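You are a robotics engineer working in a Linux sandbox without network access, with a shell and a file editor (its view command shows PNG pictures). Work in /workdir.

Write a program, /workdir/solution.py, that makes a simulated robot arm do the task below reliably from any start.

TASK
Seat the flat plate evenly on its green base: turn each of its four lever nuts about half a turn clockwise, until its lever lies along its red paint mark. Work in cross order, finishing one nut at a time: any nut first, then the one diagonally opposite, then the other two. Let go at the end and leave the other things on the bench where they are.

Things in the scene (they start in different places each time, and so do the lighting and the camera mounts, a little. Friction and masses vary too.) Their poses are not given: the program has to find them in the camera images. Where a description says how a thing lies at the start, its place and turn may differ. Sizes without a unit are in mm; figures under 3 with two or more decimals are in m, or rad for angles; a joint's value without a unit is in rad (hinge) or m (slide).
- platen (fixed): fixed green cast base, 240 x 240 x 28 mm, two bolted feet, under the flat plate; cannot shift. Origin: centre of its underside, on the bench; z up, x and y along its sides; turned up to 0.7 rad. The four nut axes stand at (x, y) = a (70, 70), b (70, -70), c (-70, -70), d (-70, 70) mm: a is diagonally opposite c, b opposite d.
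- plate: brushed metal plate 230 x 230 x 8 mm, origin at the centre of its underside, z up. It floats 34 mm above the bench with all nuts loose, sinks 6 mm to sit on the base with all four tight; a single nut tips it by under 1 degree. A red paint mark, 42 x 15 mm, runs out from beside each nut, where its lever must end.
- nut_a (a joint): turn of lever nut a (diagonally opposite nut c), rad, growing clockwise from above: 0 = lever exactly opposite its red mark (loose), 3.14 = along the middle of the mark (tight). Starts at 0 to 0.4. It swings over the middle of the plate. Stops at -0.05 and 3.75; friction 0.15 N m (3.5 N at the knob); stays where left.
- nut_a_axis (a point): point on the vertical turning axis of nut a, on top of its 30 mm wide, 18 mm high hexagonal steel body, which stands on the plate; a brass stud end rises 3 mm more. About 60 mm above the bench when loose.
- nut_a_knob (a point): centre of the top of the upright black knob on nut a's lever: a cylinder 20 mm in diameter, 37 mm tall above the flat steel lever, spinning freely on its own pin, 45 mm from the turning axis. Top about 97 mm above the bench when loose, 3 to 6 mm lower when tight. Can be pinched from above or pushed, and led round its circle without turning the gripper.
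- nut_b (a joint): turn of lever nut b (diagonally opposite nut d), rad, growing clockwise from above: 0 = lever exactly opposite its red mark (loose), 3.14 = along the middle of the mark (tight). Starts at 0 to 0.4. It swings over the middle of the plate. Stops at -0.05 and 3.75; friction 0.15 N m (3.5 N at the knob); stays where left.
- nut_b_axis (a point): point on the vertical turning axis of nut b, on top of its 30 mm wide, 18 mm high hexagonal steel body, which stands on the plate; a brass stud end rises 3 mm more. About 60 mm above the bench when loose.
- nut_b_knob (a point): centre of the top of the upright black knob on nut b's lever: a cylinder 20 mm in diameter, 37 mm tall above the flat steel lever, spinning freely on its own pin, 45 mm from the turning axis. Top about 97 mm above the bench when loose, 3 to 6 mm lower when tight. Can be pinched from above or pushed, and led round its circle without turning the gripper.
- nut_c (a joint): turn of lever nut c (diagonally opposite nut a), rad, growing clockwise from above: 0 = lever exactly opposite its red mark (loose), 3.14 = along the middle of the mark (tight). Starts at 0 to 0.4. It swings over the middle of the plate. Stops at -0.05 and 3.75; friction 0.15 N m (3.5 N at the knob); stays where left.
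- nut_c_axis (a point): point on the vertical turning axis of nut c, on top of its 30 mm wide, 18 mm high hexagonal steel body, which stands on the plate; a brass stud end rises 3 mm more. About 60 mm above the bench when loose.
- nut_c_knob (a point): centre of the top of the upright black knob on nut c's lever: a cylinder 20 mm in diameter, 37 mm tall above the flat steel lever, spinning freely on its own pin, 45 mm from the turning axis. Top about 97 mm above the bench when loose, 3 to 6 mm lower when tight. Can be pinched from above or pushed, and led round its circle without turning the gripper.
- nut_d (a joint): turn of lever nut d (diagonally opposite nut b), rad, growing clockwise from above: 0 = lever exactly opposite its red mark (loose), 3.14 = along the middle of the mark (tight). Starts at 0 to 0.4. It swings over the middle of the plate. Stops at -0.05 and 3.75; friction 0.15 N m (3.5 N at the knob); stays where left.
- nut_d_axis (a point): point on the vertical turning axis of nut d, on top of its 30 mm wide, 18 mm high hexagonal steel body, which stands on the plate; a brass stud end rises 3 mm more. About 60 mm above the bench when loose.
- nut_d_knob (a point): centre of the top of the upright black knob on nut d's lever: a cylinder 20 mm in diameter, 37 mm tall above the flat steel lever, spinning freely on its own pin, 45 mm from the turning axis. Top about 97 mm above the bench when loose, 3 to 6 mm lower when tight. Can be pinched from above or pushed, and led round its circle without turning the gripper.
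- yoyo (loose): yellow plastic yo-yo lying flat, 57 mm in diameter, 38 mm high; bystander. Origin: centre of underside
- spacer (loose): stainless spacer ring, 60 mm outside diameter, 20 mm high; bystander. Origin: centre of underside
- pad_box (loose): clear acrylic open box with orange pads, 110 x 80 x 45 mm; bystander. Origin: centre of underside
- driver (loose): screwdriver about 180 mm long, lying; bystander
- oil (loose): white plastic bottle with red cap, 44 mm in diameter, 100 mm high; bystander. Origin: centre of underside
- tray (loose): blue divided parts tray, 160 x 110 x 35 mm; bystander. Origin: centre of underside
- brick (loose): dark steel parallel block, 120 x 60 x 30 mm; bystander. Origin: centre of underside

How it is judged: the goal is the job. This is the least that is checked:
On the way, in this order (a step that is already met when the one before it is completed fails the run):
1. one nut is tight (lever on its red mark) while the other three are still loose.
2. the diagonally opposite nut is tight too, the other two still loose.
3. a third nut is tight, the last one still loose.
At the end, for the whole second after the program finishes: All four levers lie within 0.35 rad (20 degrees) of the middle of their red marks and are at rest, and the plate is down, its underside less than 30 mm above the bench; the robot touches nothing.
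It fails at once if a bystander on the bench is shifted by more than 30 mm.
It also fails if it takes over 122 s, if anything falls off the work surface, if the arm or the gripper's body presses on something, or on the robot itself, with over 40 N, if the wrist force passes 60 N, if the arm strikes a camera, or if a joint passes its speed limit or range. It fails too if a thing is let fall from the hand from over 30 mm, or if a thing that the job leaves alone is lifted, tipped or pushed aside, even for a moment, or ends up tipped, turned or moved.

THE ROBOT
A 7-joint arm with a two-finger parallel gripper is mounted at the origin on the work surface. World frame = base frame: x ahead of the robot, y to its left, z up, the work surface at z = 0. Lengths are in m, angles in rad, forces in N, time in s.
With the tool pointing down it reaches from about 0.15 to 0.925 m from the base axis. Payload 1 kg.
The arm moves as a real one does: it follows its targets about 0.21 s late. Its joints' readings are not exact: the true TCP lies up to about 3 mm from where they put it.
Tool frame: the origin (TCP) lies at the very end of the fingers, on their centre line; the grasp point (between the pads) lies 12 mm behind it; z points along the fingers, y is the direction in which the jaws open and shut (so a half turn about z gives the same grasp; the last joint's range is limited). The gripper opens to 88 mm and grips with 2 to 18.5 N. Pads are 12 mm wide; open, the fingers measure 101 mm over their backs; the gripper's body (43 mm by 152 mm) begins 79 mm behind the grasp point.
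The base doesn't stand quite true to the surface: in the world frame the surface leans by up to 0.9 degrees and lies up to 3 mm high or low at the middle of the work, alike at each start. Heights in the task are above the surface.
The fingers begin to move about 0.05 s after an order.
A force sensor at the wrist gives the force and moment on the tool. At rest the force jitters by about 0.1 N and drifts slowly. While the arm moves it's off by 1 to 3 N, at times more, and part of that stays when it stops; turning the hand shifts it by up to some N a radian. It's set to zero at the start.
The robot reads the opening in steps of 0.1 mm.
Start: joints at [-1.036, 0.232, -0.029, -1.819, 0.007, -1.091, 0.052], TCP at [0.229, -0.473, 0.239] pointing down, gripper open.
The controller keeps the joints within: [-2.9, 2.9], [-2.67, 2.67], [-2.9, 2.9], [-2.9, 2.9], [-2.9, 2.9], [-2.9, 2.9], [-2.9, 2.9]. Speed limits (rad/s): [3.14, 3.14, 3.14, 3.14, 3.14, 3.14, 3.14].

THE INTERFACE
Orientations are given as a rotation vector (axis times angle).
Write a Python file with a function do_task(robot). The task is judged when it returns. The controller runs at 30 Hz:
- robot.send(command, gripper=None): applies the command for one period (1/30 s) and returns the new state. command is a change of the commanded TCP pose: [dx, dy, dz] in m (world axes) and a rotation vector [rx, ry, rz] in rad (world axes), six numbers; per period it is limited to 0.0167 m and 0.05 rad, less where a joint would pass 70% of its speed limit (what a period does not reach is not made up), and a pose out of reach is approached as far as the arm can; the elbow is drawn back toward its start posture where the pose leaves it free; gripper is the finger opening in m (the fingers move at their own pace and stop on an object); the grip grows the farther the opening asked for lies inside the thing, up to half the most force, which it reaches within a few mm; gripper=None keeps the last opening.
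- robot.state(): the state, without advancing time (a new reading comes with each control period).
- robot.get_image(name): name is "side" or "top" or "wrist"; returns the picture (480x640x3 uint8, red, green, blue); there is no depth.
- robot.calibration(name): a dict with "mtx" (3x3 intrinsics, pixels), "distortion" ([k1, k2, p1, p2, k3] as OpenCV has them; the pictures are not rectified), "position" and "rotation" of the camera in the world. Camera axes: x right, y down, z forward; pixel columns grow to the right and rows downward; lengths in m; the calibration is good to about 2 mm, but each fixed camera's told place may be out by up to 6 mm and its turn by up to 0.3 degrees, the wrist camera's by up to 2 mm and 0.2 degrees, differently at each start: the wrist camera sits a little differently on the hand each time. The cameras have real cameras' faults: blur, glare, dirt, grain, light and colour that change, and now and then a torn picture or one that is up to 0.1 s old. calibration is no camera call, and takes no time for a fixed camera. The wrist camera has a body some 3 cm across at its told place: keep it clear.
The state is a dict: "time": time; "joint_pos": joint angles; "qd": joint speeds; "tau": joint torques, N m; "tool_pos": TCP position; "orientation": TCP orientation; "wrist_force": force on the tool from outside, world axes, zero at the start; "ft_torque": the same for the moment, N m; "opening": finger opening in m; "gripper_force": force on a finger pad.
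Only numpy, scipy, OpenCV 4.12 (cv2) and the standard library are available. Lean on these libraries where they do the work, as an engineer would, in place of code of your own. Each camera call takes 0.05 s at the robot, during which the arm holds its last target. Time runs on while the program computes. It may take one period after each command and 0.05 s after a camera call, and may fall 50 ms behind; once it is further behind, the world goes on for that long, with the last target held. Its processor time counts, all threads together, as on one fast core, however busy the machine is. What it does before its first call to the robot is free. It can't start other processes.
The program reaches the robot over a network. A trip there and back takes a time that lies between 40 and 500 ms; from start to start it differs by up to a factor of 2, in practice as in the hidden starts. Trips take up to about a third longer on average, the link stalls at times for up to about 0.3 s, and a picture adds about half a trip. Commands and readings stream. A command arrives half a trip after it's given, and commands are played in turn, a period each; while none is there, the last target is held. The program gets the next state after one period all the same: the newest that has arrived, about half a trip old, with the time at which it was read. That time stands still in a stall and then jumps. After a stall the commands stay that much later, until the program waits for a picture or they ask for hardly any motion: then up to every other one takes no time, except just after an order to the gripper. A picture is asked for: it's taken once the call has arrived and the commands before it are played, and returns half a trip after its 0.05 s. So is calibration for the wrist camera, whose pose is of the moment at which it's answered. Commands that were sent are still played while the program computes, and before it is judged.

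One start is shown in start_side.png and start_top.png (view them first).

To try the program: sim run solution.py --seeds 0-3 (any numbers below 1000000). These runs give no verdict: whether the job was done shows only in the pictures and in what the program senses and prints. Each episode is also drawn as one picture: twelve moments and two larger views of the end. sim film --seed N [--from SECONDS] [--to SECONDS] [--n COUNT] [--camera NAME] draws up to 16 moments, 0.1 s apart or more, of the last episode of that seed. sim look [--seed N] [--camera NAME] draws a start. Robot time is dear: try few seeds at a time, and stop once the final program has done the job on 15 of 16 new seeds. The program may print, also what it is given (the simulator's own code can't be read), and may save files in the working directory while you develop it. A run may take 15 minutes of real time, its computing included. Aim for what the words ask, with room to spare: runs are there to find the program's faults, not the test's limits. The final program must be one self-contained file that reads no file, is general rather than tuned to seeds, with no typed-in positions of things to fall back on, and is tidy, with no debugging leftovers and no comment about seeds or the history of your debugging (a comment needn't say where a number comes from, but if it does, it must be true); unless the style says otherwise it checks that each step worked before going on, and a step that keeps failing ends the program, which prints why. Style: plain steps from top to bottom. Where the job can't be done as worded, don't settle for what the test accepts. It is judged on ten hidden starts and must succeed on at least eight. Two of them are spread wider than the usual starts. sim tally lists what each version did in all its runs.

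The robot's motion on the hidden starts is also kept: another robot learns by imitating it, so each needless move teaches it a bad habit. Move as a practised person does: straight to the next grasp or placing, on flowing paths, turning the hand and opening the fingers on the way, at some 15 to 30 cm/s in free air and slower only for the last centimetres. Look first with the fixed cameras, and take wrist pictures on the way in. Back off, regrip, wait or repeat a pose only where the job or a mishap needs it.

View /workdir/start_side.png

View /workdir/start_top.png

```bash
cd /workdir; ls -la; sim --help; sim run --help; sim look --help; sim film --help; nproc; python3 -c "import cv2,scipy,numpy;print(cv2.__version__,scipy.__version__,numpy.__version__)"
```

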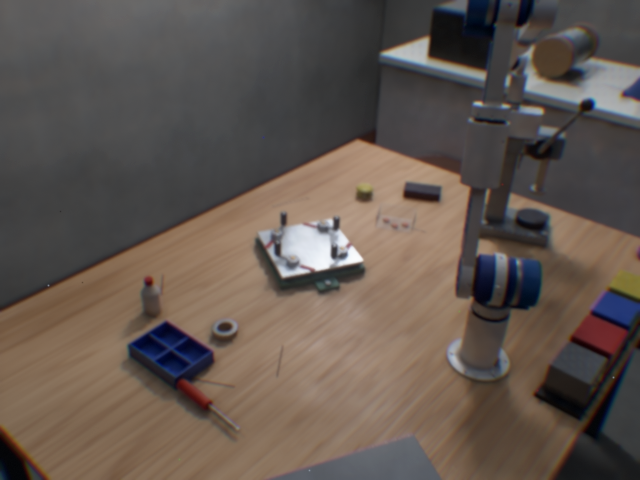

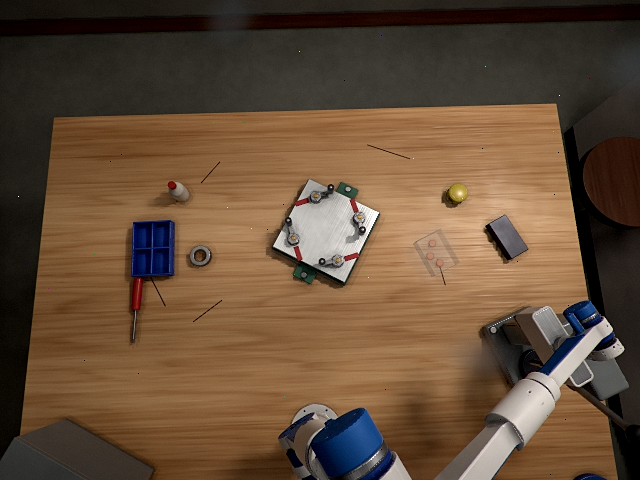

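```text
total 708
drwxr-xr-x  3 agent agent   4096 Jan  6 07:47 .
drwxr-xr-x 23 root  root    4096 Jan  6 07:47 ..
drwxr-xr-x  2 agent agent   4096 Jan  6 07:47 pics
-rw-r--r--  1 agent agent 288420 Jan  1  1970 start_side.png
-rw-r--r--  1 agent agent 419171 Jan  1  1970 start_top.png
usage: sim [-h] {run,look,film,tally} ...

positional arguments:
  {run,look,film,tally}

options:
  -h, --help            show this help message and exit
usage: sim run [-h] [--seeds SEEDS] [--film] program

positional arguments:
  program

options:
  -h, --help     show this help message and exit
  --seeds SEEDS
  --film
usage: sim look [-h] [--seed SEED] [--camera CAMERA]

options:
  -h, --help       show this help message and exit
  --seed SEED
  --camera CAMERA
usage: sim film [-h] [--seed SEED] [--from START] [--to STOP] [--n N]
                [--camera CAMERA]

options:
  -h, --help       show this help message and exit
  --seed SEED
  --from START
  --to STOP
  --n N
  --camera CAMERA
4
4.12.0 1.16.1 2.3.5
```

```bash
cd /workdir; sim look --seed 1 --camera top; sim look --seed 2 --camera wrist;  ls pics; mkdir -p dev; cat > dev/p0.py <<'E'
import numpy as np, cv2, pickle, time
def do_task(robot):
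    s=robot.state(); print(s)
    for n in ("top","side","wrist"):
        c=robot.calibration(n); print(n,c)
        im=robot.get_image(n); print(robot.state()["time"])
    for i in range(10):
        print(robot.send([0]*6)["time"])
E
sim run dev/p0.py --seeds 0; ls pics; python3 -c "
import cv2
im=cv2.imread('start_top.png')[160:300,255:395]
cv2.imwrite('dev/z.png',cv2.resize(im,None,fx=6,fy=6,interpolation=cv2.INTER_CUBIC))"
```

View /workdir/dev/z.png

```text
picture: /workdir/pics/look_1.png
picture: /workdir/pics/look_2.png
look_1.png
look_2.png
seed 0: ran (4.1 s)
  peaks (forces smoothed over 0.04 s; joint_speed as a share of its limit): {'wrist_N': 0.01, 'joint_speed': 0.0}
  printed:
    {'time': 0.0, 'joint_pos': array([-1.03649644,  0.23151152, -0.02862593, -1.82031779,  0.00759741,
           -1.09103802,  0.05210213]), 'qd': array([-9.45070133e-04, -5.44173382e-04, -1.18010483e-03, -6.53683716e-05,
            5.34775225e-04,  1.50947774e-03, -5.60089716e-04]), 'tau': array([-6.77200706e-02, -1.30268304e+01, -3.81996144e-01,  5.86255063e+00,
           -2.27554262e-01,  3.00859072e-02,  8.32009331e-03]), 'tool_pos': array([ 0.22857049, -0.47205737,  0.23811951]), 'orientation': array([-2.66114294e+00,  1.66835734e+00,  1.47963181e-03]), 'wrist_force': array([0., 0., 0.]), 'ft_torque': array([-0.00136158, -0.00088072, -0.00204803]), 'gripper_force': 0.0, 'opening': 0.088101}
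    top {'mtx': array([[413.08666667,   0.        , 319.5       ],
           [  0.        , 413.08666667, 239.5       ],
           [  0.        ,   0.        ,   1.        ]]), 'distortion': array([-0.,  0.,  0.,  0.,  0.]), 'position': array([ 0.28727451, -0.02660842,  1.20643355]), 'rotation': array([-2.11007051,  2.12673375, -0.19802447])}
    0.4167
    side {'mtx': array([[613.22666667,   0.        , 313.91333333],
           [  0.        , 613.08      , 242.42      ],
           [  0.        ,   0.        ,   1.        ]]), 'distortion': array([0., 0., 0., 0., 0.]), 'position': array([-0.37087194,  1.01193201,  0.96523565]), 'rotation': array([-0.87876077,  2.35315962, -1.27622895])}
    1.0417
    wrist {'mtx': array([[430.88,   0.  , 320.5 ],
           [  0.  , 430.48, 241.64],
           [  0.  ,   0.  ,   1.  ]]), 'distortion': array([-0.05332,  0.06138, -0.0001 ,  0.00027, -0.02009]), 'position': array([ 0.25998666, -0.54469609,  0.38649691]), 'rotation': array([ 0.68169734, -2.96554464, -0.44818054])}
    2.075
    2.1083
    2.125
    2.1583
    2.1917
    2.225
    2.2917
    2.325
    2.3583
    2.375
    2.3833
seed 0 drawn, picture: /workdir/pics/film_1_0.png
1 run
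film_1_0.png
look_1.png
look_2.png
```

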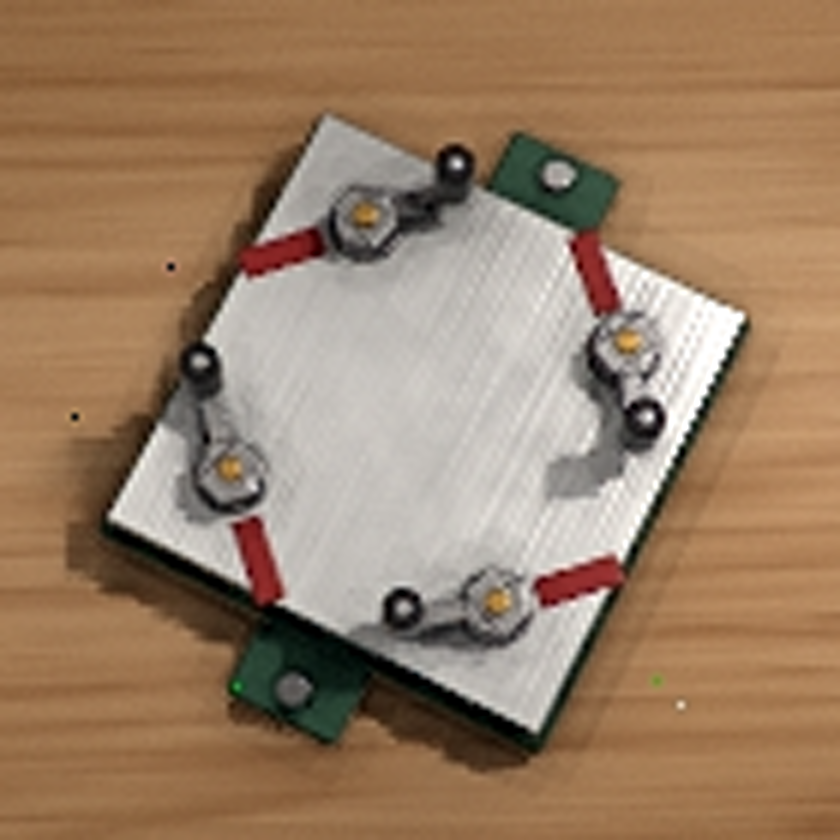

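View /workdir/pics/look_1.png

View /workdir/pics/look_2.png

View /workdir/pics/film_1_0.png

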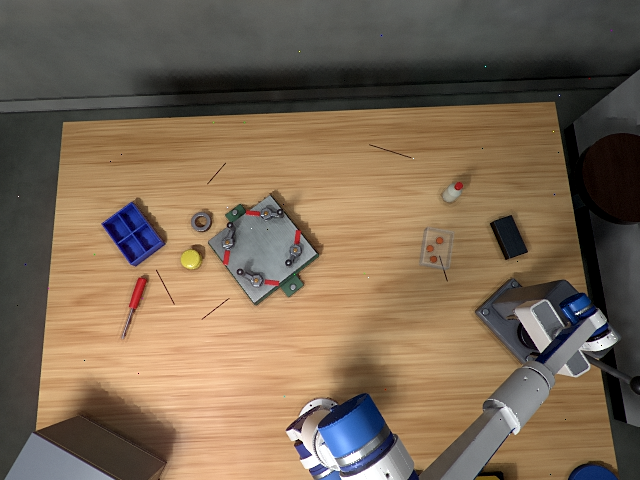

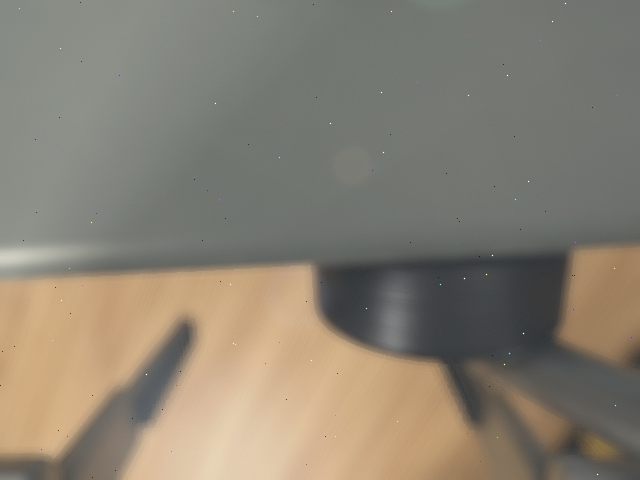

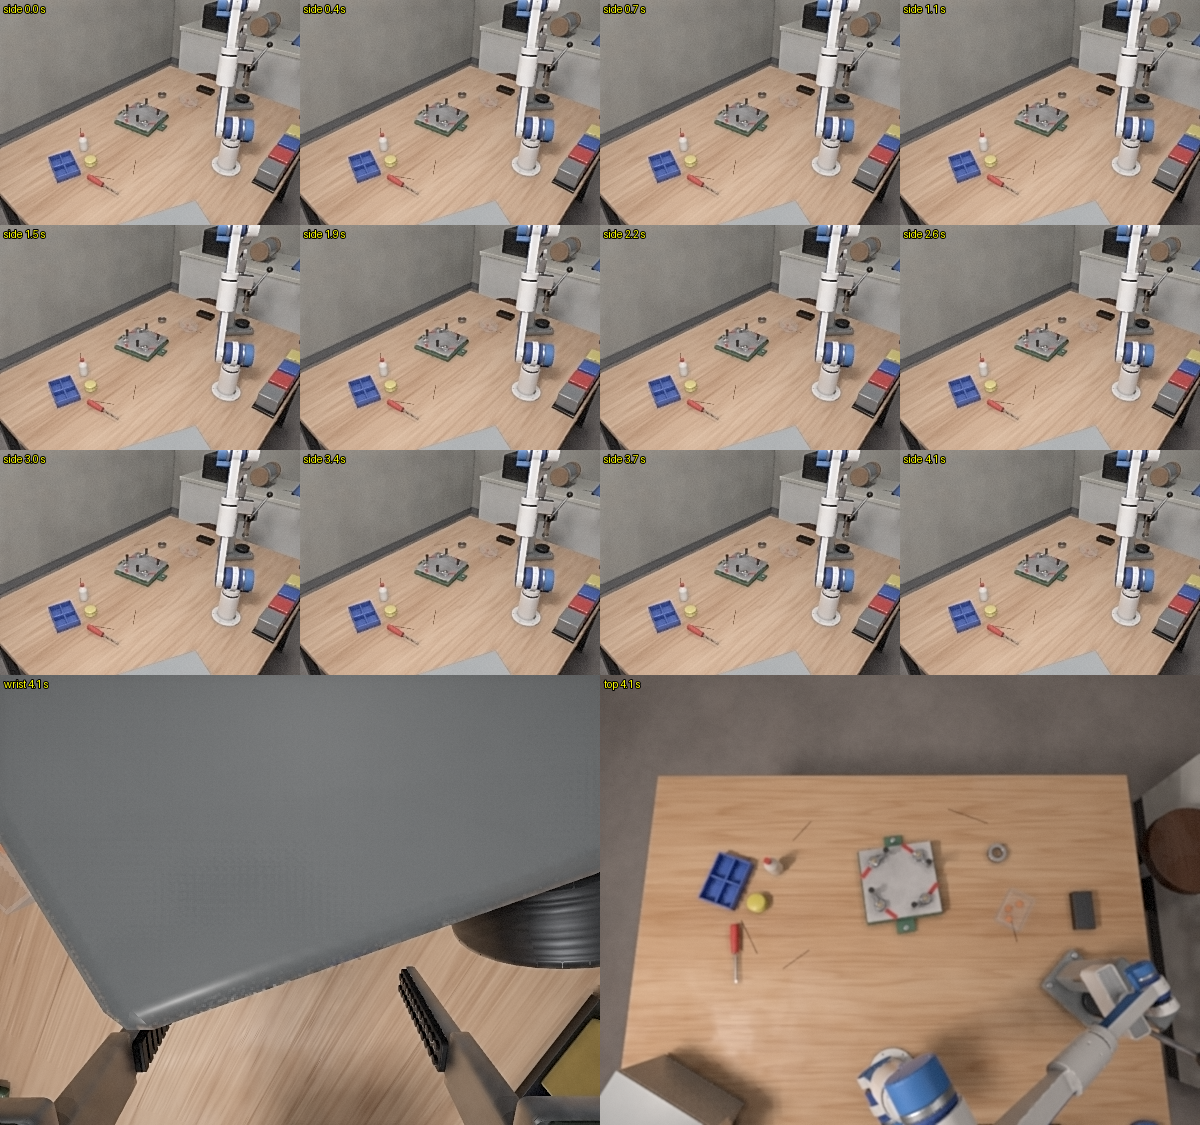

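```bash
cd /workdir; cat > dev/a.py <<'E'
import numpy as np, cv2
from scipy.spatial.transform import Rotation as R
Rt=R.from_rotvec([-2.66114294e+00,  1.66835734e+00,  1.47963181e-03]); p=np.array([ 0.22857049, -0.47205737,  0.23811951])
Rc=R.from_rotvec([ 0.68169734, -2.96554464, -0.44818054]); pc=np.array([ 0.25998666, -0.54469609,  0.38649691])
print(Rt.as_matrix().round(3)); print(Rt.inv().apply(pc-p)); print((Rt.inv()*Rc).as_matrix().round(3))
cams={'top':(413.09,319.5,239.5,[ 0.28727451, -0.02660842,  1.20643355],[-2.11007051,  2.12673375, -0.19802447]),'side':(613.2,313.9,242.4,[-0.37087194,  1.01193201,  0.96523565],[-0.87876077,  2.35315962, -1.27622895])}
out=[]
for n,(f,cx,cy,c,r) in cams.items():
    im=cv2.resize(cv2.imread(f'start_{n}.png'),None,fx=4,fy=4,interpolation=cv2.INTER_CUBIC)
    for P,col in((p,(0,0,255)),(pc,(0,255,0)),(p*[1,1,0],(255,0,0))):
        q=R.from_rotvec(r).inv().apply(P-c); u=(q[:2]/q[2]*f+[cx,cy]); print(n,u)
        cv2.circle(im,tuple((u*4).astype(int)),6,col,-1)
    out.append(im[1040:,1760:] if n=='top' else im[:1040,1700:2500][160:])
cv2.imwrite('dev/z.png',np.hstack(out))
E
python3 dev/a.py
```

View /workdir/dev/z.png

```text
[[ 0.436 -0.9   -0.   ]
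 [-0.9   -0.436  0.001]
 [-0.001 -0.    -1.   ]]
[ 0.07889453  0.00335575 -0.14847089]
[[ 0.001 -0.956 -0.294]
 [ 1.     0.001 -0.001]
 [ 0.001 -0.294  0.956]]
top [518.5417322  344.54340941]
top [590.53817663 332.05629036]
top [479.31727675 339.57461234]
side [499.66783594 161.82862049]
side [510.93587737  99.55032517]
side [485.44330725 235.51632648]
```

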